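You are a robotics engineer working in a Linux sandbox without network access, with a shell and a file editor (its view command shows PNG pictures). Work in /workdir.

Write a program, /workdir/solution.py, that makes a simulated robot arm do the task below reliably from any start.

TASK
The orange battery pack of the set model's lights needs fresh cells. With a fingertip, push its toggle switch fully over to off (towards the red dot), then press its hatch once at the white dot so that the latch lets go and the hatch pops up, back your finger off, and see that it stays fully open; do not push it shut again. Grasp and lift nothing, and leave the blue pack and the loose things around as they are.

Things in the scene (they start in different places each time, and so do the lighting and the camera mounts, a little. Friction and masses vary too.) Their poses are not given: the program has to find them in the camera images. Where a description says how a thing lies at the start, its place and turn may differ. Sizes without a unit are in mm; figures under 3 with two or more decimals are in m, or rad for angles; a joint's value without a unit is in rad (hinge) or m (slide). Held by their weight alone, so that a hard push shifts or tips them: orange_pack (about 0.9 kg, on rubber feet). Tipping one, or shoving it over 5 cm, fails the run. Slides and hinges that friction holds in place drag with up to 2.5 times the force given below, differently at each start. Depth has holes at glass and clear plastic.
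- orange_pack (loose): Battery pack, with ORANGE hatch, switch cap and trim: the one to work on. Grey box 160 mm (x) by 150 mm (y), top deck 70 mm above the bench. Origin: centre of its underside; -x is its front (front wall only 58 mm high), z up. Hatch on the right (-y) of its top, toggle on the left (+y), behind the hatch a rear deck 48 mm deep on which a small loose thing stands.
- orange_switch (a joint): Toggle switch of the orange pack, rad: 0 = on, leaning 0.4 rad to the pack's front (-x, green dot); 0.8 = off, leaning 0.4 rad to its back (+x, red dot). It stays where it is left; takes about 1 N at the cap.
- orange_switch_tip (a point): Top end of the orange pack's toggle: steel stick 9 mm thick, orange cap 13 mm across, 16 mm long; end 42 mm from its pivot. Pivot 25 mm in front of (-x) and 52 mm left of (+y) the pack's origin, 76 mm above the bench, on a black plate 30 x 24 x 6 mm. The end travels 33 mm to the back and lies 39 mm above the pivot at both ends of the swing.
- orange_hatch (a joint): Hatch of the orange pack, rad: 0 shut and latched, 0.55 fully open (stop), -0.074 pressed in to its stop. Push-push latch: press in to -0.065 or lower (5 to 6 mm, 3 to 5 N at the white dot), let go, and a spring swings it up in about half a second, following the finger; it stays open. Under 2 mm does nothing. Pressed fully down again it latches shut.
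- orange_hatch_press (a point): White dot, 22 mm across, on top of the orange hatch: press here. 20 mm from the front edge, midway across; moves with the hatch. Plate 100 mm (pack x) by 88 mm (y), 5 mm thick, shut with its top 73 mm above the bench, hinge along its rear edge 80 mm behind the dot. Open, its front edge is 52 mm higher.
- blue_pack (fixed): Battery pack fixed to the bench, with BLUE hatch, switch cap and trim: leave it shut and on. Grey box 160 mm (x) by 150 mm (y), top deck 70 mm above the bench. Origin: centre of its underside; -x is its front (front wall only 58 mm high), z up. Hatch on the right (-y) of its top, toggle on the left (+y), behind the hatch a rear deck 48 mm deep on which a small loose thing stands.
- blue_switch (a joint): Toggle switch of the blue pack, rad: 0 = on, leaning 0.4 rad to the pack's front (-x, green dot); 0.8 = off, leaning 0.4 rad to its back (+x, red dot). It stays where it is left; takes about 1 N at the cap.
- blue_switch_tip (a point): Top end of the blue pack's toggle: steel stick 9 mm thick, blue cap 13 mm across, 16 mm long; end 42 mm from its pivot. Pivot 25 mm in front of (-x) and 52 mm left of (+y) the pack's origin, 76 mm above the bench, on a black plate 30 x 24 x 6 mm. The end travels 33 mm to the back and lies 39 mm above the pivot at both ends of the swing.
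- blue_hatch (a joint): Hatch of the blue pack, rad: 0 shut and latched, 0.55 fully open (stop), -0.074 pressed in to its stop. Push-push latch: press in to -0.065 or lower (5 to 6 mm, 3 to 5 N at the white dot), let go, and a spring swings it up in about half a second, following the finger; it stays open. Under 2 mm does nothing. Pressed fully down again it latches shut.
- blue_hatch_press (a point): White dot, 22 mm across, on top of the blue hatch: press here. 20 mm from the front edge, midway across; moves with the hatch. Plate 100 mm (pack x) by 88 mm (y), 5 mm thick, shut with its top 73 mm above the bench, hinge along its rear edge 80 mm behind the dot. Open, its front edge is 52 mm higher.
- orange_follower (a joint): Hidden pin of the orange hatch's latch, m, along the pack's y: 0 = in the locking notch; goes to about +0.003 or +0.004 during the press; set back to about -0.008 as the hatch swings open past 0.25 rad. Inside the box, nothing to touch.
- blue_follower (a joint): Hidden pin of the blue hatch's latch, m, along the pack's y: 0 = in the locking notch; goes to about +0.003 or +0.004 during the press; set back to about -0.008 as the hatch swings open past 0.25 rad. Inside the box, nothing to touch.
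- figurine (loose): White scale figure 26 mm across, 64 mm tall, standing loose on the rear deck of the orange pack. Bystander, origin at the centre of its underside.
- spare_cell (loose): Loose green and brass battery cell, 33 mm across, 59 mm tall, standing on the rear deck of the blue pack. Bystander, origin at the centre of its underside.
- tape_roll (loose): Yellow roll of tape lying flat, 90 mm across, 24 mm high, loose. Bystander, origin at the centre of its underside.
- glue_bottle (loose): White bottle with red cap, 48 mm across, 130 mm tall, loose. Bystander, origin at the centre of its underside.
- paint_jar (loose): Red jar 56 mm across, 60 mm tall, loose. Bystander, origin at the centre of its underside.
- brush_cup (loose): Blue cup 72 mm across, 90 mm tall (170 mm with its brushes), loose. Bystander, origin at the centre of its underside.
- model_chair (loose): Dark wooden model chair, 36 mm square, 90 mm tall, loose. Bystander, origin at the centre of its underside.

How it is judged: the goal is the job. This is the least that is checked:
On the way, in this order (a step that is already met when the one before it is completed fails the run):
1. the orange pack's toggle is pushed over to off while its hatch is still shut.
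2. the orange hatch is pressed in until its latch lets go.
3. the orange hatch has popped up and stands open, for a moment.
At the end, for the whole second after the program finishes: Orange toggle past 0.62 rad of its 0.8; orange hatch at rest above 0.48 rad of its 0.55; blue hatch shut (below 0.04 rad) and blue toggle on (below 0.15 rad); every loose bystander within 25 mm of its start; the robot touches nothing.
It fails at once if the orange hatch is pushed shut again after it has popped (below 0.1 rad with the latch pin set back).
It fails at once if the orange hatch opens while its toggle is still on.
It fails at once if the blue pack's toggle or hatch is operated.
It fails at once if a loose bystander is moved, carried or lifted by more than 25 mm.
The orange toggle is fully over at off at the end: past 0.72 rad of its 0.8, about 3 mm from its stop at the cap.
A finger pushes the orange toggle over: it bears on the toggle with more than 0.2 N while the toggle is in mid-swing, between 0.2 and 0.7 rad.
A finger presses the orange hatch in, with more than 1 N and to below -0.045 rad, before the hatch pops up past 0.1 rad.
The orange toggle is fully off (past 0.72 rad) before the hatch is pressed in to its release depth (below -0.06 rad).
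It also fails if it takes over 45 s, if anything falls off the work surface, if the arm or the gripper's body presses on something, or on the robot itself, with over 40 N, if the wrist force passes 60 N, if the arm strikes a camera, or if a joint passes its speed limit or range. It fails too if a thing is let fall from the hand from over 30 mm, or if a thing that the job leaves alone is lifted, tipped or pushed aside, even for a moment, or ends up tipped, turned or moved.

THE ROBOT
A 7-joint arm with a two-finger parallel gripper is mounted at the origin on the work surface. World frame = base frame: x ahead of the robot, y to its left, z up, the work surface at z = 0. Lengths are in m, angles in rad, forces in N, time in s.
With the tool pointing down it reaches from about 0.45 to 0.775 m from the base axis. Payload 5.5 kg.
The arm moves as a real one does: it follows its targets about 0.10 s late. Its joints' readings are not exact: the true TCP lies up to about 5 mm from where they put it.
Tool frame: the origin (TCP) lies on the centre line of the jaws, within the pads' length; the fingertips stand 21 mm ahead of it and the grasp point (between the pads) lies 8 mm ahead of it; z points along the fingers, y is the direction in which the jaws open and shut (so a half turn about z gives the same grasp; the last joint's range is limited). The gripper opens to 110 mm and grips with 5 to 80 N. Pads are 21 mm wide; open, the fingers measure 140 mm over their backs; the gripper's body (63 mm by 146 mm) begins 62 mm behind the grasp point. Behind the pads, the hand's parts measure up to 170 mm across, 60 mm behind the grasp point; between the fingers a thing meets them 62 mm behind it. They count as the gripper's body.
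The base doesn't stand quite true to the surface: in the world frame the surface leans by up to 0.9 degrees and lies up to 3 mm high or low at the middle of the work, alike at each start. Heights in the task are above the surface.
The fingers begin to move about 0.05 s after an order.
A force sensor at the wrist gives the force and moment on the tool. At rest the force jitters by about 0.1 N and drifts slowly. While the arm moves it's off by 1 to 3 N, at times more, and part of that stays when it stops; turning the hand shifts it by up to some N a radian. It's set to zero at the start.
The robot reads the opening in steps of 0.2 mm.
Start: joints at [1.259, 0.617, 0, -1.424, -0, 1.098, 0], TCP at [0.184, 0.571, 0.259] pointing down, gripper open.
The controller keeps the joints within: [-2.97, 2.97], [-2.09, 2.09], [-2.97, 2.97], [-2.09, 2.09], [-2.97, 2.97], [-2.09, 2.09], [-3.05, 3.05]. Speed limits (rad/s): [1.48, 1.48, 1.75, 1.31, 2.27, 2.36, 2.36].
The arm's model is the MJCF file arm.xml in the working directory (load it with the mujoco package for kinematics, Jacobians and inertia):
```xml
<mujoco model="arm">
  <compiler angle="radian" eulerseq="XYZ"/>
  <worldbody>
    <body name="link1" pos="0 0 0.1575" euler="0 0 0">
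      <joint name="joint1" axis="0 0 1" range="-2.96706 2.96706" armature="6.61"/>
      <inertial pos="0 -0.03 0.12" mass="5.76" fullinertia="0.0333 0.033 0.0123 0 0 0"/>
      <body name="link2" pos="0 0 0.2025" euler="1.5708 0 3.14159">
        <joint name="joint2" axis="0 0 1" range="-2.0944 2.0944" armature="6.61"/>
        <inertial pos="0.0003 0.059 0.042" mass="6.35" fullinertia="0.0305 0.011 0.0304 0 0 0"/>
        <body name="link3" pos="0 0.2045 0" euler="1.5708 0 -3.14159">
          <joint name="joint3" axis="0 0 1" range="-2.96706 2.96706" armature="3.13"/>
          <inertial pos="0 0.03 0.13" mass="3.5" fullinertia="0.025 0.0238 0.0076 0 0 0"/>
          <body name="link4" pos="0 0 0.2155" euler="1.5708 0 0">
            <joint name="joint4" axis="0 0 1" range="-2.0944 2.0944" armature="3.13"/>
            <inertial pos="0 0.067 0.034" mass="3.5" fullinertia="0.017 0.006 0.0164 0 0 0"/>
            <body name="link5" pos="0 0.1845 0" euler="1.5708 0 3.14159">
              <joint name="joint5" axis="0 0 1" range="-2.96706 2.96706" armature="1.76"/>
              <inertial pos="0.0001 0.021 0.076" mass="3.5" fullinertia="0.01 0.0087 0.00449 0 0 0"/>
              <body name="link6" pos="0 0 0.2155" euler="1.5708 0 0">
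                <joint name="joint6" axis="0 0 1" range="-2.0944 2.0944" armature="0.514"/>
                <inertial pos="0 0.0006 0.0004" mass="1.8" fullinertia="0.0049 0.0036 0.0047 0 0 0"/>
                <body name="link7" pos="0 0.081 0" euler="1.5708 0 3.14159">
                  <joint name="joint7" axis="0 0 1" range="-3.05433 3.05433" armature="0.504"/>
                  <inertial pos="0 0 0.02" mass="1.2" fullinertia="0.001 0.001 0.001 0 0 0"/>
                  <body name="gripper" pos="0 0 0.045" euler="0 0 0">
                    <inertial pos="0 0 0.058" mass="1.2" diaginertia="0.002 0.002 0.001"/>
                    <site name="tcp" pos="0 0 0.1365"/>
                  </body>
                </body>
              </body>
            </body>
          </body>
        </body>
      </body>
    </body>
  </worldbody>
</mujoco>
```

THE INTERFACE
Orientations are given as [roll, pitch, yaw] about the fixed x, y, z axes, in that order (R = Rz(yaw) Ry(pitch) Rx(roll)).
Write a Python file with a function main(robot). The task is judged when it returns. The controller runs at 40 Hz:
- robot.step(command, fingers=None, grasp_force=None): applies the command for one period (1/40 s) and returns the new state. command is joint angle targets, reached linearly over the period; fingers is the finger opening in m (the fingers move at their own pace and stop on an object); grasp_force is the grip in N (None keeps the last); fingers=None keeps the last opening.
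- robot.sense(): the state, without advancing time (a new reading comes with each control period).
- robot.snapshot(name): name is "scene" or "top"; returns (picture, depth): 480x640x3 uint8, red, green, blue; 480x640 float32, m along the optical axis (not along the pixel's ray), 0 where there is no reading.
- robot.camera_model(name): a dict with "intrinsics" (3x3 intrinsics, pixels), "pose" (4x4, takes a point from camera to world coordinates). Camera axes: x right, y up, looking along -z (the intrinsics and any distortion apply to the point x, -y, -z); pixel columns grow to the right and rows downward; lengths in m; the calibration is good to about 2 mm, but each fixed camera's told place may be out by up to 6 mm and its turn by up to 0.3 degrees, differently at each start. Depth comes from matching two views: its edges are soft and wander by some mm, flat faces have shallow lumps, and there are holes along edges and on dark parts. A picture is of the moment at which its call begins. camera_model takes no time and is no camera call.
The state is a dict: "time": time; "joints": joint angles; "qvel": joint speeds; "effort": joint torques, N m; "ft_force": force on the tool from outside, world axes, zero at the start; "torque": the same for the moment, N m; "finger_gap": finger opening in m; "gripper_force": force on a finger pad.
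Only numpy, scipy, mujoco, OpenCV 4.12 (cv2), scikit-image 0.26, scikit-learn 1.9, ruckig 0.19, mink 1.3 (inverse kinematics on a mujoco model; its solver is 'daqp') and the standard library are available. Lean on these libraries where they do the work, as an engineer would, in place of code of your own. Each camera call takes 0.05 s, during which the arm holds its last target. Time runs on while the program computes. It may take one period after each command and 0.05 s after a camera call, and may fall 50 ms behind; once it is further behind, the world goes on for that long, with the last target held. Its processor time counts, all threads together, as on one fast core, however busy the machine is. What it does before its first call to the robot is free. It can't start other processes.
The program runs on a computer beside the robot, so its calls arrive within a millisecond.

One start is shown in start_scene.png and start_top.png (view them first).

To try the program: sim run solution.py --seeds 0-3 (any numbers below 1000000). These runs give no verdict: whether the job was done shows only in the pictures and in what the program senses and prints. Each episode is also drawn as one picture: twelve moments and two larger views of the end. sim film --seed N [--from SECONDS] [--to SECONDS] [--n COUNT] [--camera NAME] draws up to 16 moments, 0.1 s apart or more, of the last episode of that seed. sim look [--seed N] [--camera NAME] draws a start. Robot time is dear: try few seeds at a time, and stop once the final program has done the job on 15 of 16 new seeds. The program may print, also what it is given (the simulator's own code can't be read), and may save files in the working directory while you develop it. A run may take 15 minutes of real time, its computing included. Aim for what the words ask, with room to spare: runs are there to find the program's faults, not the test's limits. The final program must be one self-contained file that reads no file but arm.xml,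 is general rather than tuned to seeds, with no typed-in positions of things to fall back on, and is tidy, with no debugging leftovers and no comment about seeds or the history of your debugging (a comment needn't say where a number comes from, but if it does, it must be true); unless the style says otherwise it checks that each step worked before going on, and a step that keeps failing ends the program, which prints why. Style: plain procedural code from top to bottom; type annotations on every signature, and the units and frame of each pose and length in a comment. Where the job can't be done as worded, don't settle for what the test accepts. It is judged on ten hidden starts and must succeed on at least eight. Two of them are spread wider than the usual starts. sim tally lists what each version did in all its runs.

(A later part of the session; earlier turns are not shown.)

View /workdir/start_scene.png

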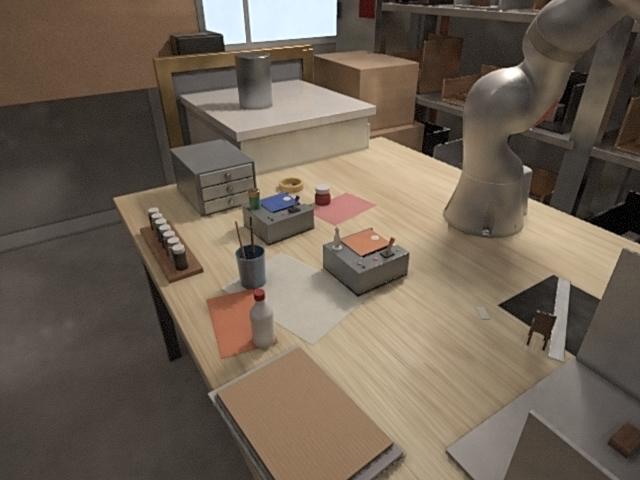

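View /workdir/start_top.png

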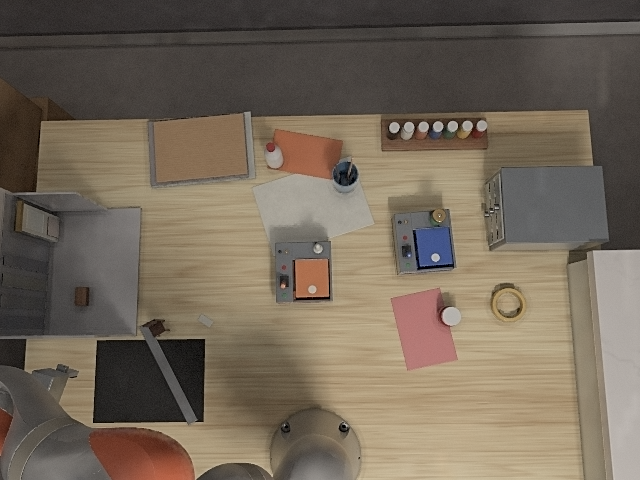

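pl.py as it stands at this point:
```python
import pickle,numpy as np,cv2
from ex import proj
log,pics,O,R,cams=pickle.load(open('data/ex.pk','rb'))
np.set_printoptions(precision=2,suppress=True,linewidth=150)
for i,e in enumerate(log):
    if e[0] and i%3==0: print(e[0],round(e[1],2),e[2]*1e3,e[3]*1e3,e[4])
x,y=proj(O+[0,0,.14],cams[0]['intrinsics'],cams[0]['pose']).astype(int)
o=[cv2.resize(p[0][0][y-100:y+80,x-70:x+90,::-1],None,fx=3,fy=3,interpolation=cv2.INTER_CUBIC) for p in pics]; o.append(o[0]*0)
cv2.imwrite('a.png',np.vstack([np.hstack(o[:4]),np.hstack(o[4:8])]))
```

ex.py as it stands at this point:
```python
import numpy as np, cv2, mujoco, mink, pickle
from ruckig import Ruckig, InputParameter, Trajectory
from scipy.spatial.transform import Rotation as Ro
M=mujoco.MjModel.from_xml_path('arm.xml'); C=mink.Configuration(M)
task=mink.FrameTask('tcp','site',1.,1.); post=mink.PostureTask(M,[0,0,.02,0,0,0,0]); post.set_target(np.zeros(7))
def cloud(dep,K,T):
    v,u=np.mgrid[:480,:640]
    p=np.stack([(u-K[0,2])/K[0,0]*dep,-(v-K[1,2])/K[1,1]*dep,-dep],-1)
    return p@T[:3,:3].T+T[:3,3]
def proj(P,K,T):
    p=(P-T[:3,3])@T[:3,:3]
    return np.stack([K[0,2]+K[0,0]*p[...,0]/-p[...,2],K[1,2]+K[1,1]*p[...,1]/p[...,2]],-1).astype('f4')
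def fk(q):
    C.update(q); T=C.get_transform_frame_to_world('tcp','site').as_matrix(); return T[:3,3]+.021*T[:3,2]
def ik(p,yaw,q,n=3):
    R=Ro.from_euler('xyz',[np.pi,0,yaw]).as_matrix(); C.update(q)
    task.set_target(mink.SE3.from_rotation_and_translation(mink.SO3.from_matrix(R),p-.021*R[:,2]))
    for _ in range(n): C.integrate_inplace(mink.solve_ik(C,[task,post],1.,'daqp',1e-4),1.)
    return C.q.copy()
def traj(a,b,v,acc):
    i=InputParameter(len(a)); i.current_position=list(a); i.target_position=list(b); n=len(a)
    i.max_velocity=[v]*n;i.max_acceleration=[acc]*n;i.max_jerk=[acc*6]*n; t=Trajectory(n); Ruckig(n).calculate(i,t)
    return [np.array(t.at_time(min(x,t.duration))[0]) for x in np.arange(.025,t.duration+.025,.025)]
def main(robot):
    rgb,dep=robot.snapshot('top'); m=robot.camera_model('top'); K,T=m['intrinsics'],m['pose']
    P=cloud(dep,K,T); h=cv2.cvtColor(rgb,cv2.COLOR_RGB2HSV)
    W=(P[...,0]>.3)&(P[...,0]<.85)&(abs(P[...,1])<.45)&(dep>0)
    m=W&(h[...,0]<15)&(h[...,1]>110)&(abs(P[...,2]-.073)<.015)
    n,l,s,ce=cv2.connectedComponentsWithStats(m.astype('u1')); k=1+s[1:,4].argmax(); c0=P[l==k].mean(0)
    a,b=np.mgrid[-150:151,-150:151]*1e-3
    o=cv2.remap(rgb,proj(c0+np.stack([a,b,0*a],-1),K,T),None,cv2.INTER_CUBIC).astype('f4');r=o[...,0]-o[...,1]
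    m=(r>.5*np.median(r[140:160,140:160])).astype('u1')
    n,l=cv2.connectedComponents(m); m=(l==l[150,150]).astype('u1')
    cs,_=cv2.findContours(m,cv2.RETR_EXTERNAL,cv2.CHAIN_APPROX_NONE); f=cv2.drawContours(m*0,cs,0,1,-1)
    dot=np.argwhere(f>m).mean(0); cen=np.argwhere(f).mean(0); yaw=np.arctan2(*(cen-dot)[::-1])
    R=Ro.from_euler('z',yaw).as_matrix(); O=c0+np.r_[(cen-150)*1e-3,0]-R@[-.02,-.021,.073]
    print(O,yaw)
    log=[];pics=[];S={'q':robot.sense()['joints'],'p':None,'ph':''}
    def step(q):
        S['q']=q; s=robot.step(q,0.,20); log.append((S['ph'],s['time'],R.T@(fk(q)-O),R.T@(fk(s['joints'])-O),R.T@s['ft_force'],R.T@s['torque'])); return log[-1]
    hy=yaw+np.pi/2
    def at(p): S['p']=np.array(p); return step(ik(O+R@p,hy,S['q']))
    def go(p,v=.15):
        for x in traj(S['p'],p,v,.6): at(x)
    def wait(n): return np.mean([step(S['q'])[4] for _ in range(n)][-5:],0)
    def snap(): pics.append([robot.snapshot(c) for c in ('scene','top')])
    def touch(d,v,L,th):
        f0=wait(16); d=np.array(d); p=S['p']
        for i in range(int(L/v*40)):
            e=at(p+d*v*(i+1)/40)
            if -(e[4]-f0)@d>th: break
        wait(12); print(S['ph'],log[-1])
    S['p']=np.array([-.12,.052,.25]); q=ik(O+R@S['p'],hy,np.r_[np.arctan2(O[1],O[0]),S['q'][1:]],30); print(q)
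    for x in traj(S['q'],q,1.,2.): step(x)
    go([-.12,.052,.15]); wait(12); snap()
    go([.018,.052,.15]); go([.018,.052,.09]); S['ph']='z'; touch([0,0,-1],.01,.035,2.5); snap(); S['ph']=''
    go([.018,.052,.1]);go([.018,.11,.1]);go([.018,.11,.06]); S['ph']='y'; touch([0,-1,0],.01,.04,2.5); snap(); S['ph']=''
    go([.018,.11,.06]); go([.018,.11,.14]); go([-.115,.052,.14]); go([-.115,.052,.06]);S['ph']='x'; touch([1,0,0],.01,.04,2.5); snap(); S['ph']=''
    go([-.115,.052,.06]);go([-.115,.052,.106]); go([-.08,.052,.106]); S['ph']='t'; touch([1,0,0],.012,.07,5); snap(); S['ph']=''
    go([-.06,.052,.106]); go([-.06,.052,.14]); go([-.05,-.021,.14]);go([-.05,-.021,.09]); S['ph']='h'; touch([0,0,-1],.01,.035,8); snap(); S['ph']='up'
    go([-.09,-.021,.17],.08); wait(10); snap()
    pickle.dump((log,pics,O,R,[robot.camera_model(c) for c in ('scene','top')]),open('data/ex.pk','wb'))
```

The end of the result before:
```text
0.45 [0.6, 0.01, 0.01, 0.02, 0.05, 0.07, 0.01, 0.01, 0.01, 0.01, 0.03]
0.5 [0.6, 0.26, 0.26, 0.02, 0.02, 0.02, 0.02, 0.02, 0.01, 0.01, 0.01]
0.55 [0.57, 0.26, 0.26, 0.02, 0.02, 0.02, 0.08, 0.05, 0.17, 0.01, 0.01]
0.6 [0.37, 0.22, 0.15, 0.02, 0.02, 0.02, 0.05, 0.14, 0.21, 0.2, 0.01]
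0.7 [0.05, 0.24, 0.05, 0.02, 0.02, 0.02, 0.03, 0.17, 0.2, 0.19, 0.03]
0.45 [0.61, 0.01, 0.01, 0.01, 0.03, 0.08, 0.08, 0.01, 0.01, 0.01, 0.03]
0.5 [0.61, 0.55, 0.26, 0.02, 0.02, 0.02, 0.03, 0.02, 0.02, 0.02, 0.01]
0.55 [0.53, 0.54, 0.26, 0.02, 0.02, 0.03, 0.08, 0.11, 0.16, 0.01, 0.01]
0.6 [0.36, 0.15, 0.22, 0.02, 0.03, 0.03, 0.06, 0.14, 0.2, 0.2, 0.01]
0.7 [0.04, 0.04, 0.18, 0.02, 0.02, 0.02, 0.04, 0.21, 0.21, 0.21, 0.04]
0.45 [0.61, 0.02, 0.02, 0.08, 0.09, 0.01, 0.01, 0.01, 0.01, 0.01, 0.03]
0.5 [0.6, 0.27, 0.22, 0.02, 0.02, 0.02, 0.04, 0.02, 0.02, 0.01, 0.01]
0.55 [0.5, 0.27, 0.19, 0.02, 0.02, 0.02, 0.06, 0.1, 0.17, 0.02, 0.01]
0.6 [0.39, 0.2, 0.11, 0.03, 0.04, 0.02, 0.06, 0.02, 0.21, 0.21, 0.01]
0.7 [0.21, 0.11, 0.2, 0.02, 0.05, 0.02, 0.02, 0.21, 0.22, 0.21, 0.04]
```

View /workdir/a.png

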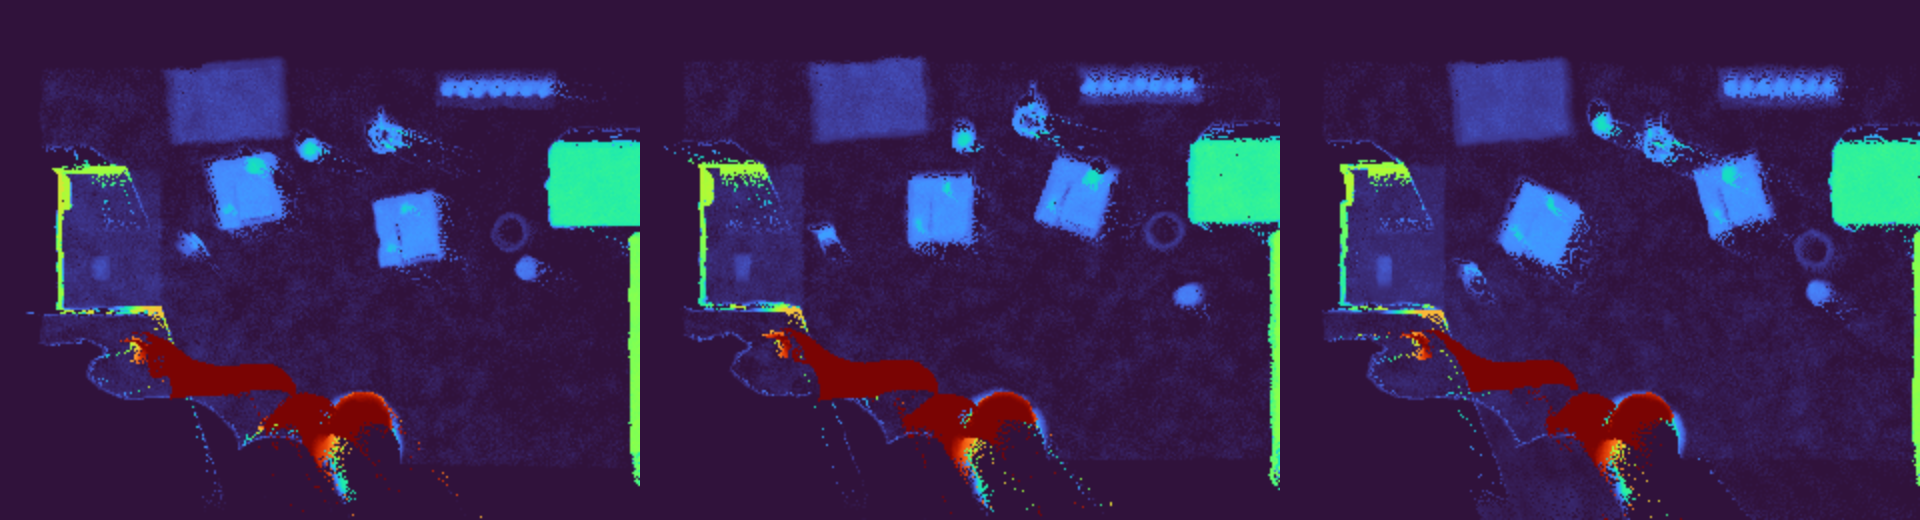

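```bash
cd /workdir; python - <<'E'
s=open('ex.py').read()
s=s.replace("hy=yaw+np.pi/2","hy=yaw-np.pi/2")
s=s.replace("    S['p']=np.array([-.12,.052,.25]);","""    p0=fk(S['q']); y0=Ro.from_matrix(C.get_transform_frame_to_world('tcp','site').as_matrix()[:3,:3]).as_euler('xyz')[2]; print(y0)
    for x in traj(S['q'],ik(np.r_[p0[:2],.34],y0,S['q'],20),1.,2.): step(x)
    S['p']=np.array([-.12,.052,.34]);""")
open('ex.py','w').write(s)
E
sim run ex.py --seeds 0 && python pl.py
```

View /workdir/a.png

```text
seed 0: ran (38.5 s, 0.07 s of it while the program computed)
  peaks (forces smoothed over 0.04 s; joint_speed as a share of its limit): {'wrist_N': 27.03, 'joint_speed': 0.63}
  printed:
    [5.40331541e-01 2.47642900e-01 1.68115548e-04] -0.37776334879386364
    -1.8825903611678958
    [ 6.49558289e-01  4.42129219e-01  1.35591437e-16 -1.42274768e+00
     -1.48690427e-06  1.27671310e+00 -5.43473024e-01]
    z ('z', 9.025, array([0.018  , 0.052  , 0.07175]), array([0.01808279, 0.05211431, 0.07254599]), array([-5.32355181, -5.75537237, 25.92854088]), array([-1.28735577,  1.19704422,  0.0037118 ]))
    y ('y', 15.125, array([0.018, 0.079, 0.06 ]), array([0.01798557, 0.07931327, 0.06003761]), array([ 0.27859752,  4.07736376, -1.79291143]), array([ 0.78099176, -0.0797532 , -0.03797934]))
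    x ('x', 21.775, array([-0.096,  0.052,  0.06 ]), array([-0.0964572 ,  0.05209595,  0.05999222]), array([-5.87335441,  0.9038781 ,  2.12728152]), array([ 0.16296955,  1.12661749, -0.01413022]))
    t ('t', 29.125, array([-0.0257,  0.052 ,  0.106 ]), array([-0.02609143,  0.05204496,  0.1059383 ]), array([-4.63813888,  0.59599453,  0.82199381]), array([ 0.08045484,  0.92268199, -0.01875535]))
    h ('h', 35.1, array([-0.05   , -0.021  ,  0.06875]), array([-0.05006445, -0.02084536,  0.06918579]), array([-5.55766495, -2.99801581, 20.9342726 ]), array([-0.67117937,  0.91104528, -0.03684978]))
seed 0 drawn, picture: /workdir/pics/film_8_0.png
1 run
z 6.55 [18. 52. 90.] [17.94 51.93 90.22] [-0.03 -0.12 -0.3 ]
z 6.62 [18. 52. 90.] [17.97 51.98 90.02] [-0.23 -0.    0.04]
z 6.7 [18. 52. 90.] [17.99 51.99 90.  ] [-0.04  0.12  0.09]
z 6.78 [18. 52. 90.] [18. 52. 90.] [ 0.08 -0.03  0.12]
z 6.85 [18. 52. 90.] [17.99 52.01 90.  ] [0.17 0.12 0.2 ]
z 6.92 [18.   52.   89.75] [18.   52.   89.99] [-0.14  0.24 -0.09]
z 7.0 [18. 52. 89.] [18.01 52.02 89.77] [-0.17  0.35  0.24]
z 7.08 [18.   52.   88.25] [18.   52.01 89.13] [0.   0.09 0.13]
z 7.15 [18.  52.  87.5] [18.   52.01 88.4 ] [-0.1   0.13  0.08]
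z 7.22 [18.   52.   86.75] [18.   52.   87.64] [-0.02  0.22  0.06]
z 7.3 [18. 52. 86.] [17.99 52.01 86.9 ] [ 0.12  0.11 -0.05]
z 7.38 [18.   52.   85.25] [18.01 52.   86.15] [ 0.43  0.25 -0.04]
z 7.45 [18.  52.  84.5] [18.  52.  85.4] [0.21 0.09 0.09]
z 7.53 [18.   52.   83.75] [18.   52.   84.65] [ 0.16  0.19 -0.03]
z 7.6 [18. 52. 83.] [18.  52.  83.9] [0.1  0.13 0.04]
z 7.67 [18.   52.   82.25] [18.   52.   83.14] [-0.04  0.15  0.04]
z 7.75 [18.  52.  81.5] [18.   51.99 82.39] [-0.1   0.18 -0.1 ]
z 7.83 [18.   52.   80.75] [18.   52.   81.65] [ 0.06  0.21 -0.11]
z 7.9 [18. 52. 80.] [18.  52.  80.9] [-0.08  0.31  0.08]
z 7.97 [18.   52.   79.25] [17.99 52.   80.14] [-0.09 -0.1  -0.06]
z 8.05 [18.  52.  78.5] [18.  52.  79.4] [ 0.03  0.4  -0.13]
z 8.12 [18.   52.   77.75] [18.   52.   78.65] [-0.08  0.12  0.13]
z 8.2 [18. 52. 77.] [17.99 52.01 77.9 ] [0.06 0.08 0.09]
z 8.28 [18.   52.   76.25] [18.   52.   77.14] [ 0.15  0.18 -0.04]
z 8.35 [18.  52.  75.5] [18.  52.  76.4] [-0.09 -0.29  0.51]
z 8.43 [18.   52.   74.75] [18.   52.   75.65] [ 0.09 -0.04  0.08]
z 8.5 [18. 52. 74.] [18.  52.  74.9] [0.2  0.28 0.07]
z 8.57 [18.   52.   73.25] [18.   52.   74.15] [ 0.09 -0.04 -0.07]
z 8.65 [18.  52.  72.5] [18.   51.99 73.4 ] [ 0.22 -0.28 -0.16]
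z 8.72 [18.   52.   71.75] [18.01 52.03 72.71] [-1.79 -1.82 12.71]
z 8.8 [18.   52.   71.75] [18.06 52.09 72.56] [-4.62 -5.07 24.59]
z 8.88 [18.   52.   71.75] [18.07 52.12 72.55] [-5.21 -5.82 25.56]
z 8.95 [18.   52.   71.75] [18.08 52.12 72.54] [-5.57 -5.67 25.94]
z 9.03 [18.   52.   71.75] [18.08 52.11 72.55] [-5.32 -5.76 25.93]
y 11.38 [ 18. 110.  60.] [ 17.95 109.93  60.15] [ 0.   -0.24 -0.42]
y 11.45 [ 18. 110.  60.] [ 17.98 109.98  60.01] [-0.19  0.09 -0.06]
y 11.53 [ 18. 110.  60.] [ 17.98 110.    60.  ] [ 0.01 -0.02 -0.01]
y 11.6 [ 18. 110.  60.] [ 18. 110.  60.] [-0.14  0.02 -0.05]
y 11.68 [ 18. 110.  60.] [ 18.   109.99  60.  ] [-0.02 -0.24 -0.01]
y 11.75 [ 18.   109.75  60.  ] [ 18.   110.    59.99] [0.11 0.01 0.02]
y 11.82 [ 18. 109.  60.] [ 18.04 109.72  60.  ] [0.03 0.31 0.32]
y 11.9 [ 18.   108.25  60.  ] [ 18.01 109.11  60.  ] [ 0.3   0.13 -0.14]
y 11.97 [ 18.  107.5  60. ] [ 18.   108.39  59.99] [ 0.34 -0.13 -0.13]
y 12.05 [ 18.   106.75  60.  ] [ 18.   107.65  59.99] [-0.12  0.06 -0.21]
y 12.12 [ 18. 106.  60.] [ 18.  106.9  60. ] [0.31 0.02 0.05]
y 12.2 [ 18.   105.25  60.  ] [ 18.   106.15  60.  ] [0.2  0.14 0.15]
y 12.28 [ 18.  104.5  60. ] [ 18.  105.4  60. ] [-0.04  0.11 -0.14]
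y 12.35 [ 18.   103.75  60.  ] [ 18.01 104.65  60.01] [ 0.11  0.3  -0.03]
y 12.43 [ 18. 103.  60.] [ 18.   103.9   60.01] [-0.09  0.38 -0.26]
y 12.5 [ 18.   102.25  60.  ] [ 18.   103.15  60.  ] [0.2  0.32 0.17]
y 12.57 [ 18.  101.5  60. ] [ 18.   102.39  59.99] [0.08 0.32 0.21]
y 12.65 [ 18.   100.75  60.  ] [ 18.   101.66  60.01] [0.14 0.28 0.14]
y 12.72 [ 18. 100.  60.] [ 18.01 100.89  60.  ] [-0.05  0.29  0.14]
y 12.8 [18.   99.25 60.  ] [ 18.   100.14  60.  ] [-0.02  0.4   0.08]
y 12.88 [18.  98.5 60. ] [18.  99.4 60. ] [-0.11  0.27  0.08]
y 12.95 [18.   97.75 60.  ] [18.   98.64 60.  ] [-0.02 -0.06  0.05]
y 13.03 [18. 97. 60.] [18.01 97.89 60.  ] [ 0.27 -0.16 -0.03]
y 13.1 [18.   96.25 60.  ] [18.   97.15 60.  ] [ 0.11  0.32 -0.24]
y 13.18 [18.  95.5 60. ] [18.  96.4 60. ] [0.01 0.18 0.03]
y 13.25 [18.   94.75 60.  ] [18.   95.64 59.99] [0.02 0.08 0.08]
y 13.32 [18. 94. 60.] [18.   94.9  60.01] [ 0.05 -0.19 -0.11]
y 13.4 [18.   93.25 60.  ] [18.   94.14 60.  ] [-0.14  0.06  0.02]
y 13.47 [18.  92.5 60. ] [18.01 93.39 60.  ] [-0.27 -0.02 -0.01]
y 13.55 [18.   91.75 60.  ] [18.   92.65 60.  ] [-0.14  0.25  0.02]
y 13.62 [18. 91. 60.] [18.  91.9 60. ] [-0.04 -0.06 -0.15]
y 13.7 [18.   90.25 60.  ] [18.   91.15 60.  ] [ 0.18  0.11 -0.05]
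y 13.78 [18.  89.5 60. ] [18.   90.39 60.  ] [0.04 0.1  0.09]
y 13.85 [18.   88.75 60.  ] [18.   89.65 60.  ] [-0.02  0.17  0.1 ]
y 13.93 [18. 88. 60.] [18.   88.89 60.  ] [ 0.08 -0.05  0.26]
y 14.0 [18.   87.25 60.  ] [18.   88.15 60.  ] [-0.04  0.34  0.24]
y 14.07 [18.  86.5 60. ] [18.  87.4 60. ] [0.05 0.27 0.14]
y 14.15 [18.   85.75 60.  ] [18.   86.64 59.99] [-0.25  0.46  0.05]
y 14.22 [18. 85. 60.] [18.  85.9 60. ] [-0.05  0.4   0.03]
y 14.3 [18.   84.25 60.  ] [18.   85.15 60.  ] [0.04 0.31 0.07]
y 14.38 [18.  83.5 60. ] [17.99 84.4  60.  ] [0.03 0.03 0.19]
y 14.45 [18.   82.75 60.  ] [18.   83.65 60.01] [-0.04 -0.01 -0.06]
y 14.53 [18. 82. 60.] [18.  82.9 60. ] [-0.05  0.08  0.28]
y 14.6 [18.   81.25 60.  ] [18.   82.15 60.  ] [0.01 0.33 0.09]
y 14.68 [18.  80.5 60. ] [18.   81.39 60.  ] [ 0.09  0.17 -0.17]
y 14.75 [18.   79.75 60.  ] [18.   80.65 60.  ] [-0.04 -0.07 -0.01]
y 14.82 [18. 79. 60.] [18.02 80.05 60.03] [ 0.02  4.56 -1.43]
y 14.9 [18. 79. 60.] [17.99 79.55 60.04] [ 0.12  3.58 -1.75]
y 14.97 [18. 79. 60.] [17.99 79.35 60.04] [ 0.3   4.03 -1.85]
y 15.05 [18. 79. 60.] [17.99 79.32 60.05] [ 0.47  4.02 -1.73]
y 15.12 [18. 79. 60.] [17.99 79.31 60.04] [ 0.28  4.08 -1.79]
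x 19.2 [-115.   52.   60.] [-115.06   51.91   60.27] [ 0.02  0.02 -0.21]
x 19.27 [-115.   52.   60.] [-115.03   51.97   60.03] [-0.17  0.17  0.07]
x 19.35 [-115.   52.   60.] [-115.01   51.99   60.  ] [-0.06  0.19  0.03]
x 19.43 [-115.   52.   60.] [-115.01   52.     60.  ] [-0.08  0.26  0.06]
x 19.5 [-115.   52.   60.] [-115.   52.   60.] [-0.17  0.11  0.03]
x 19.57 [-115.   52.   60.] [-114.99   52.01   60.01] [ 0.    0.28 -0.06]
x 19.65 [-114.25   52.     60.  ] [-114.86   51.95   60.  ] [-0.28  0.09  0.07]
x 19.73 [-113.5   52.    60. ] [-114.35   52.01   60.01] [-0.2   0.11  0.18]
x 19.8 [-112.75   52.     60.  ] [-113.64   52.     60.  ] [-0.18  0.4   0.13]
x 19.88 [-112.   52.   60.] [-112.89   52.     60.  ] [-0.25 -0.18 -0.05]
x 19.95 [-111.25   52.     60.  ] [-112.15   52.01   60.  ] [-0.1  -0.17  0.22]
x 20.02 [-110.5   52.    60. ] [-111.4    52.01   60.01] [-0.12  0.14  0.18]
x 20.1 [-109.75   52.     60.  ] [-110.65   52.     60.  ] [-0.03  0.    0.11]
x 20.18 [-109.   52.   60.] [-109.89   52.     60.  ] [0.29 0.16 0.32]
x 20.25 [-108.25   52.     60.  ] [-109.15   52.01   60.  ] [-0.07  0.09  0.  ]
x 20.32 [-107.5   52.    60. ] [-108.4   52.    60. ] [ 0.14  0.21 -0.05]
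x 20.4 [-106.75   52.     60.  ] [-107.65   52.     59.99] [-0.11 -0.09  0.04]
x 20.48 [-106.   52.   60.] [-106.9   52.    60. ] [0.15 0.12 0.1 ]
x 20.55 [-105.25   52.     60.  ] [-106.15   52.01   60.  ] [ 0.04 -0.02 -0.16]
x 20.62 [-104.5   52.    60. ] [-105.4   52.    60. ] [ 0.04  0.26 -0.23]
x 20.7 [-103.75   52.     60.  ] [-104.65   52.     60.  ] [ 0.1   0.25 -0.22]
x 20.77 [-103.   52.   60.] [-103.89   52.     60.  ] [-0.15 -0.05  0.02]
x 20.85 [-102.25   52.     60.  ] [-103.15   52.     60.  ] [-0.03 -0.11  0.33]
x 20.93 [-101.5   52.    60. ] [-102.4   52.    60. ] [-0.25  0.03 -0.23]
x 21.0 [-100.75   52.     60.  ] [-101.65   52.     60.  ] [-0.23 -0.1   0.08]
x 21.07 [-100.   52.   60.] [-100.89   52.     59.99] [ 0.18  0.15 -0.07]
x 21.15 [-99.25  52.    60.  ] [-100.15   52.     60.  ] [0.06 0.33 0.02]
x 21.23 [-98.5  52.   60. ] [-99.4  52.   60. ] [0.4  0.05 0.06]
x 21.3 [-97.75  52.    60.  ] [-98.64  52.    60.  ] [-0.24  0.47 -0.07]
x 21.38 [-97.  52.  60.] [-97.89  52.    60.  ] [-0.14  0.06  0.41]
x 21.45 [-96.25  52.    60.  ] [-97.14  52.    60.  ] [-0.13  0.42  0.17]
x 21.52 [-96.  52.  60.] [-96.83  52.03  59.98] [-6.27  1.13  2.66]
x 21.6 [-96.  52.  60.] [-96.51  52.09  60.  ] [-5.4   1.06  2.25]
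x 21.68 [-96.  52.  60.] [-96.45  52.09  59.99] [-5.83  0.91  1.98]
x 21.75 [-96.  52.  60.] [-96.45  52.09  59.99] [-6.11  1.33  2.06]
t 23.95 [-80.  52. 106.] [-80.15  51.97 105.99] [ 0.41  0.27 -0.11]
t 24.02 [-80.  52. 106.] [-80.02  51.99 105.99] [-0.1   0.29 -0.07]
t 24.1 [-80.  52. 106.] [-80.01  51.99 105.99] [-0.01  0.08 -0.2 ]
t 24.18 [-80.  52. 106.] [-80.  52. 106.] [-0.17  0.29 -0.13]
t 24.25 [-80.  52. 106.] [-80.  52. 106.] [0.   0.24 0.01]
t 24.32 [-79.7  52.  106. ] [-80.    52.01 106.  ] [-0.01  0.17  0.03]
t 24.4 [-78.8  52.  106. ] [-79.71  52.01 106.  ] [-0.27  0.07 -0.22]
t 24.48 [-77.9  52.  106. ] [-78.95  52.01 106.  ] [-0.36 -0.03 -0.  ]
t 24.55 [-77.  52. 106.] [-78.08  52.   106.  ] [ 0.1   0.18 -0.07]
t 24.62 [-76.1  52.  106. ] [-77.17  52.   106.  ] [0.2  0.23 0.22]
t 24.7 [-75.2  52.  106. ] [-76.27  52.   106.  ] [-0.35  0.1  -0.18]
t 24.77 [-74.3  52.  106. ] [-75.38  52.   106.  ] [-0.38  0.12  0.11]
t 24.85 [-73.4  52.  106. ] [-74.48  52.   106.  ] [-0.06  0.03 -0.11]
t 24.93 [-72.5  52.  106. ] [-73.57  52.   106.  ] [-0.21  0.17 -0.03]
t 25.0 [-71.6  52.  106. ] [-72.67  52.   105.99] [-0.16 -0.04 -0.08]
t 25.07 [-70.7  52.  106. ] [-71.78  52.01 106.  ] [ 0.14  0.05 -0.06]
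t 25.15 [-69.8  52.  106. ] [-70.87  52.   106.  ] [ 0.02 -0.   -0.14]
t 25.23 [-68.9  52.  106. ] [-69.98  52.   106.  ] [ 0.19  0.01 -0.04]
t 25.3 [-68.  52. 106.] [-69.07  52.   106.  ] [ 0.03 -0.01  0.11]
t 25.38 [-67.1  52.  106. ] [-68.18  52.   106.  ] [0.01 0.06 0.15]
t 25.45 [-66.2  52.  106. ] [-67.28  52.   106.  ] [0.01 0.15 0.04]
t 25.52 [-65.3  52.  106. ] [-66.37  51.99 106.  ] [ 0.14  0.1  -0.1 ]
t 25.6 [-64.4  52.  106. ] [-65.47  52.   106.  ] [ 0.16 -0.19 -0.02]
t 25.68 [-63.5  52.  106. ] [-64.57  52.   106.  ] [-0.1   0.11  0.17]
t 25.75 [-62.6  52.  106. ] [-63.68  52.   106.  ] [-0.18 -0.02  0.44]
t 25.82 [-61.7  52.  106. ] [-62.87  52.   105.99] [-2.17 -0.12  1.48]
t 25.9 [-60.8  52.  106. ] [-62.04  52.04 106.03] [-2.83  0.11  2.58]
t 25.98 [-59.9  52.  106. ] [-61.14  52.05 106.05] [-2.57  0.01  2.57]
t 26.05 [-59.  52. 106.] [-60.22  52.05 106.04] [-2.32 -0.02  2.48]
t 26.12 [-58.1  52.  106. ] [-59.3   52.05 106.04] [-1.82  0.04  2.04]
t 26.2 [-57.2  52.  106. ] [-58.4   52.04 106.03] [-2.06 -0.29  1.73]
t 26.27 [-56.3  52.  106. ] [-57.5   52.05 106.04] [-1.85 -0.18  1.55]
t 26.35 [-55.4  52.  106. ] [-56.58  52.03 106.03] [-1.44 -0.03  1.52]
t 26.43 [-54.5  52.  106. ] [-55.67  52.04 106.03] [-1.41 -0.2   1.23]
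t 26.5 [-53.6  52.  106. ] [-54.77  52.04 106.03] [-1.65  0.04  1.72]
t 26.57 [-52.7  52.  106. ] [-53.87  52.03 106.03] [-1.31 -0.03  1.53]
t 26.65 [-51.8  52.  106. ] [-52.95  52.03 106.03] [-1.28  0.05  1.24]
t 26.73 [-50.9  52.  106. ] [-52.05  52.03 106.03] [-1.24  0.01  1.28]
t 26.8 [-50.  52. 106.] [-51.16  52.02 106.02] [-1.22 -0.23  1.14]
t 26.88 [-49.1  52.  106. ] [-50.25  52.02 106.02] [-1.28 -0.06  1.22]
t 26.95 [-48.2  52.  106. ] [-49.34  52.02 106.02] [-1.23 -0.14  1.01]
t 27.02 [-47.3  52.  106. ] [-48.45  52.02 106.02] [-1.12 -0.17  1.12]
t 27.1 [-46.4  52.  106. ] [-47.56  52.02 106.02] [-1.26  0.2   1.35]
t 27.18 [-45.5  52.  106. ] [-46.67  52.03 106.04] [-1.6   0.    1.86]
t 27.25 [-44.6  52.  106. ] [-45.77  52.03 106.04] [-1.3  -0.13  1.6 ]
t 27.32 [-43.7  52.  106. ] [-44.87  52.03 106.04] [-1.25  0.4   1.89]
t 27.4 [-42.8  52.  106. ] [-43.96  52.03 106.04] [-1.32 -0.12  2.18]
t 27.48 [-41.9  52.  106. ] [-43.05  52.02 106.04] [-1.81  0.02  2.29]
t 27.55 [-41.  52. 106.] [-42.15  52.03 106.04] [-1.49 -0.07  1.94]
t 27.62 [-40.1  52.  106. ] [-41.25  52.03 106.04] [-1.26 -0.25  2.26]
t 27.7 [-39.2  52.  106. ] [-40.35  52.02 106.04] [-1.2  -0.36  1.82]
t 27.77 [-38.3  52.  106. ] [-39.44  52.01 106.04] [-1.31 -0.36  1.61]
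t 27.85 [-37.4  52.  106. ] [-38.54  52.   106.03] [-1.54 -0.43  1.5 ]
t 27.93 [-36.5  52.  106. ] [-37.64  51.99 106.01] [-1.23 -0.52  1.1 ]
t 28.0 [-35.6  52.  106. ] [-36.75  51.99 106.  ] [-1.24 -0.3   0.76]
t 28.07 [-34.7  52.  106. ] [-35.89  51.99 105.98] [-2.82 -0.02  0.88]
t 28.15 [-33.8  52.  106. ] [-35.24  51.99 105.93] [-4.58  0.26  0.32]
t 28.23 [-32.9  52.  106. ] [-34.36  52.01 105.93] [-4.82  0.33  0.76]
t 28.3 [-32.  52. 106.] [-33.47  52.04 105.94] [-4.86  0.67  0.78]
t 28.38 [-31.1  52.  106. ] [-32.56  52.04 105.94] [-4.36  0.56  0.91]
t 28.45 [-30.2  52.  106. ] [-31.66  52.04 105.94] [-4.9   0.54  0.65]
t 28.52 [-29.3  52.  106. ] [-30.76  52.04 105.94] [-4.67  0.4   0.64]
t 28.6 [-28.4  52.  106. ] [-29.87  52.04 105.94] [-4.43  0.74  0.44]
t 28.68 [-27.5  52.  106. ] [-28.97  52.06 105.95] [-4.55  0.62  0.83]
t 28.75 [-26.6  52.  106. ] [-28.07  52.05 105.94] [-4.92  0.43  0.65]
t 28.82 [-25.7  52.  106. ] [-27.17  52.05 105.94] [-5.02  0.35  0.49]
t 28.9 [-25.7  52.  106. ] [-26.38  52.04 105.94] [-4.26  0.34  0.75]
t 28.98 [-25.7  52.  106. ] [-26.13  52.04 105.94] [-4.68  0.77  0.63]
t 29.05 [-25.7  52.  106. ] [-26.1   52.05 105.94] [-5.    0.56  0.77]
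t 29.12 [-25.7  52.  106. ] [-26.09  52.04 105.94] [-4.64  0.6   0.82]
h 32.3 [-50. -21.  90.] [-50.07 -21.08  90.42] [ 0.36  0.14 -0.33]
h 32.38 [-50. -21.  90.] [-50.03 -21.04  90.06] [-0.12  0.11  0.04]
h 32.45 [-50. -21.  90.] [-50.   -21.01  90.01] [ 0.12  0.19 -0.1 ]
h 32.52 [-50. -21.  90.] [-50. -21.  90.] [0.11 0.39 0.22]
h 32.6 [-50. -21.  90.] [-50.   -21.01  90.  ] [-0.17  0.21  0.3 ]
h 32.67 [-50. -21.  90.] [-50. -21.  90.] [0.08 0.2  0.06]
h 32.75 [-50.   -21.    89.25] [-50.   -20.99  89.89] [0.21 0.17 0.59]
h 32.83 [-50.  -21.   88.5] [-49.98 -20.99  89.36] [0.07 0.02 0.33]
h 32.9 [-50.   -21.    87.75] [-49.99 -21.    88.64] [-0.16  0.15  0.24]
h 32.98 [-50. -21.  87.] [-49.99 -21.    87.89] [-0.12  0.16  0.31]
h 33.05 [-50.   -21.    86.25] [-50.   -21.    87.15] [0.01 0.26 0.37]
h 33.12 [-50.  -21.   85.5] [-50.  -21.   86.4] [-0.17  0.38  0.1 ]
h 33.2 [-50.   -21.    84.75] [-50.   -21.    85.65] [0.16 0.09 0.23]
h 33.27 [-50. -21.  84.] [-49.99 -21.    84.9 ] [0.49 0.45 0.05]
h 33.35 [-50.   -21.    83.25] [-50.   -21.    84.14] [0.53 0.18 0.19]
h 33.42 [-50.  -21.   82.5] [-50.   -21.    83.39] [0.11 0.2  0.4 ]
h 33.5 [-50.   -21.    81.75] [-50.   -21.    82.64] [0.07 0.33 0.34]
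h 33.58 [-50. -21.  81.] [-50.  -21.   81.9] [ 0.19  0.41 -0.02]
h 33.65 [-50.   -21.    80.25] [-50.   -21.    81.15] [0.19 0.3  0.17]
h 33.73 [-50.  -21.   79.5] [-50.  -21.   80.4] [-0.16  0.22  0.31]
h 33.8 [-50.   -21.    78.75] [-50.   -21.    79.65] [0.39 0.16 0.24]
h 33.88 [-50. -21.  78.] [-50.  -21.   78.9] [ 0.22 -0.04  0.18]
h 33.95 [-50.   -21.    77.25] [-50.   -20.99  78.15] [ 0.04 -0.03  0.39]
h 34.02 [-50.  -21.   76.5] [-49.99 -21.    77.41] [-0.1  -0.23  0.24]
h 34.1 [-50.   -21.    75.75] [-50.   -21.    76.65] [0.08 0.09 0.1 ]
h 34.17 [-50. -21.  75.] [-50.01 -21.    75.9 ] [-0.02  0.    0.76]
h 34.25 [-50.   -21.    74.25] [-50.01 -20.98  75.19] [-0.96 -0.53  3.46]
h 34.33 [-50.  -21.   73.5] [-50.04 -20.98  74.46] [-1.4  -0.26  3.29]
h 34.4 [-50.   -21.    72.75] [-50.06 -20.97  73.71] [-1.43 -0.25  3.36]
h 34.48 [-50. -21.  72.] [-50.08 -20.97  72.96] [-1.9  -0.2   3.93]
h 34.55 [-50.   -21.    71.25] [-50.09 -20.97  72.21] [-2.14 -0.29  4.14]
h 34.62 [-50.  -21.   70.5] [-50.1  -20.95  71.46] [-2.25 -0.24  4.03]
h 34.7 [-50.   -21.    69.75] [-50.11 -20.97  70.71] [-2.17 -0.09  4.15]
h 34.77 [-50. -21.  69.] [-50.1  -20.96  69.96] [-2.25 -0.06  6.06]
h 34.85 [-50.   -21.    68.75] [-50.09 -20.9   69.39] [-4.45 -1.79 16.45]
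h 34.92 [-50.   -21.    68.75] [-50.07 -20.87  69.21] [-5.05 -2.74 20.38]
h 35.0 [-50.   -21.    68.75] [-50.07 -20.86  69.18] [-5.61 -3.04 20.67]
h 35.08 [-50.   -21.    68.75] [-50.06 -20.85  69.19] [-5.67 -3.14 20.89]
up 35.25 [-50.07 -21.    68.83] [-50.07 -20.85  69.18] [-5.73 -3.12 21.04]
up 35.33 [-51.12 -21.    69.92] [-50.22 -20.84  69.31] [-3.15 -2.7  17.66]
up 35.4 [-53.19 -21.    73.39] [-50.75 -20.91  70.27] [ 2.89 -0.24  1.63]
up 35.48 [-55.36 -21.    78.83] [-52.71 -21.03  73.11] [ 1.06 -0.28  0.99]
up 35.55 [-57.52 -21.    84.82] [-54.85 -21.02  77.99] [ 1.38 -0.12  1.23]
up 35.62 [-59.69 -21.    90.82] [-57.   -20.98  83.75] [1.42 0.16 1.37]
up 35.7 [-61.86 -21.    96.82] [-59.24 -20.99  89.68] [-0.25 -0.14 -0.12]
up 35.77 [-64.02 -21.   102.82] [-61.39 -20.95  95.68] [ 0.51  0.54 -0.34]
up 35.85 [-66.19 -21.   108.82] [-63.59 -20.98 101.66] [-0.19  0.4  -0.1 ]
up 35.92 [-68.36 -21.   114.82] [-65.73 -20.97 107.67] [0.39 0.06 0.83]
up 36.0 [-70.52 -21.   120.82] [-67.87 -20.97 113.69] [0.64 0.03 0.91]
up 36.08 [-72.69 -21.   126.82] [-70.07 -20.98 119.67] [0.02 0.29 0.13]
up 36.15 [-74.86 -21.   132.82] [-72.26 -20.98 125.66] [-0.42 -0.11  0.14]
up 36.23 [-77.02 -21.   138.82] [-74.42 -20.99 131.65] [-0.02 -0.01 -0.27]
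up 36.3 [-79.19 -21.   144.82] [-76.59 -20.97 137.66] [ 0.15 -0.02 -0.13]
up 36.38 [-81.36 -21.   150.82] [-78.76 -20.98 143.66] [ 0.06 -0.1   0.15]
up 36.45 [-83.52 -21.   156.82] [-80.93 -20.98 149.65] [ 0.05 -0.22 -0.16]
up 36.52 [-85.69 -21.   162.7 ] [-83.09 -20.98 155.65] [0.85 0.03 0.07]
up 36.6 [-87.85 -21.   167.37] [-85.25 -20.97 161.46] [0.08 0.57 0.24]
up 36.67 [-89.58 -21.   169.58] [-87.35 -20.94 166.2 ] [0.37 0.14 0.8 ]
up 36.75 [-90. -21. 170.] [-89.05 -20.91 168.89] [-0.58 -0.06  0.66]
up 36.83 [-90. -21. 170.] [-89.78 -20.93 169.8 ] [0.05 0.34 0.48]
up 36.9 [-90. -21. 170.] [-89.95 -20.97 169.98] [0.18 0.09 0.25]
up 36.98 [-90. -21. 170.] [-89.99 -20.99 170.  ] [0.07 0.27 0.26]
```

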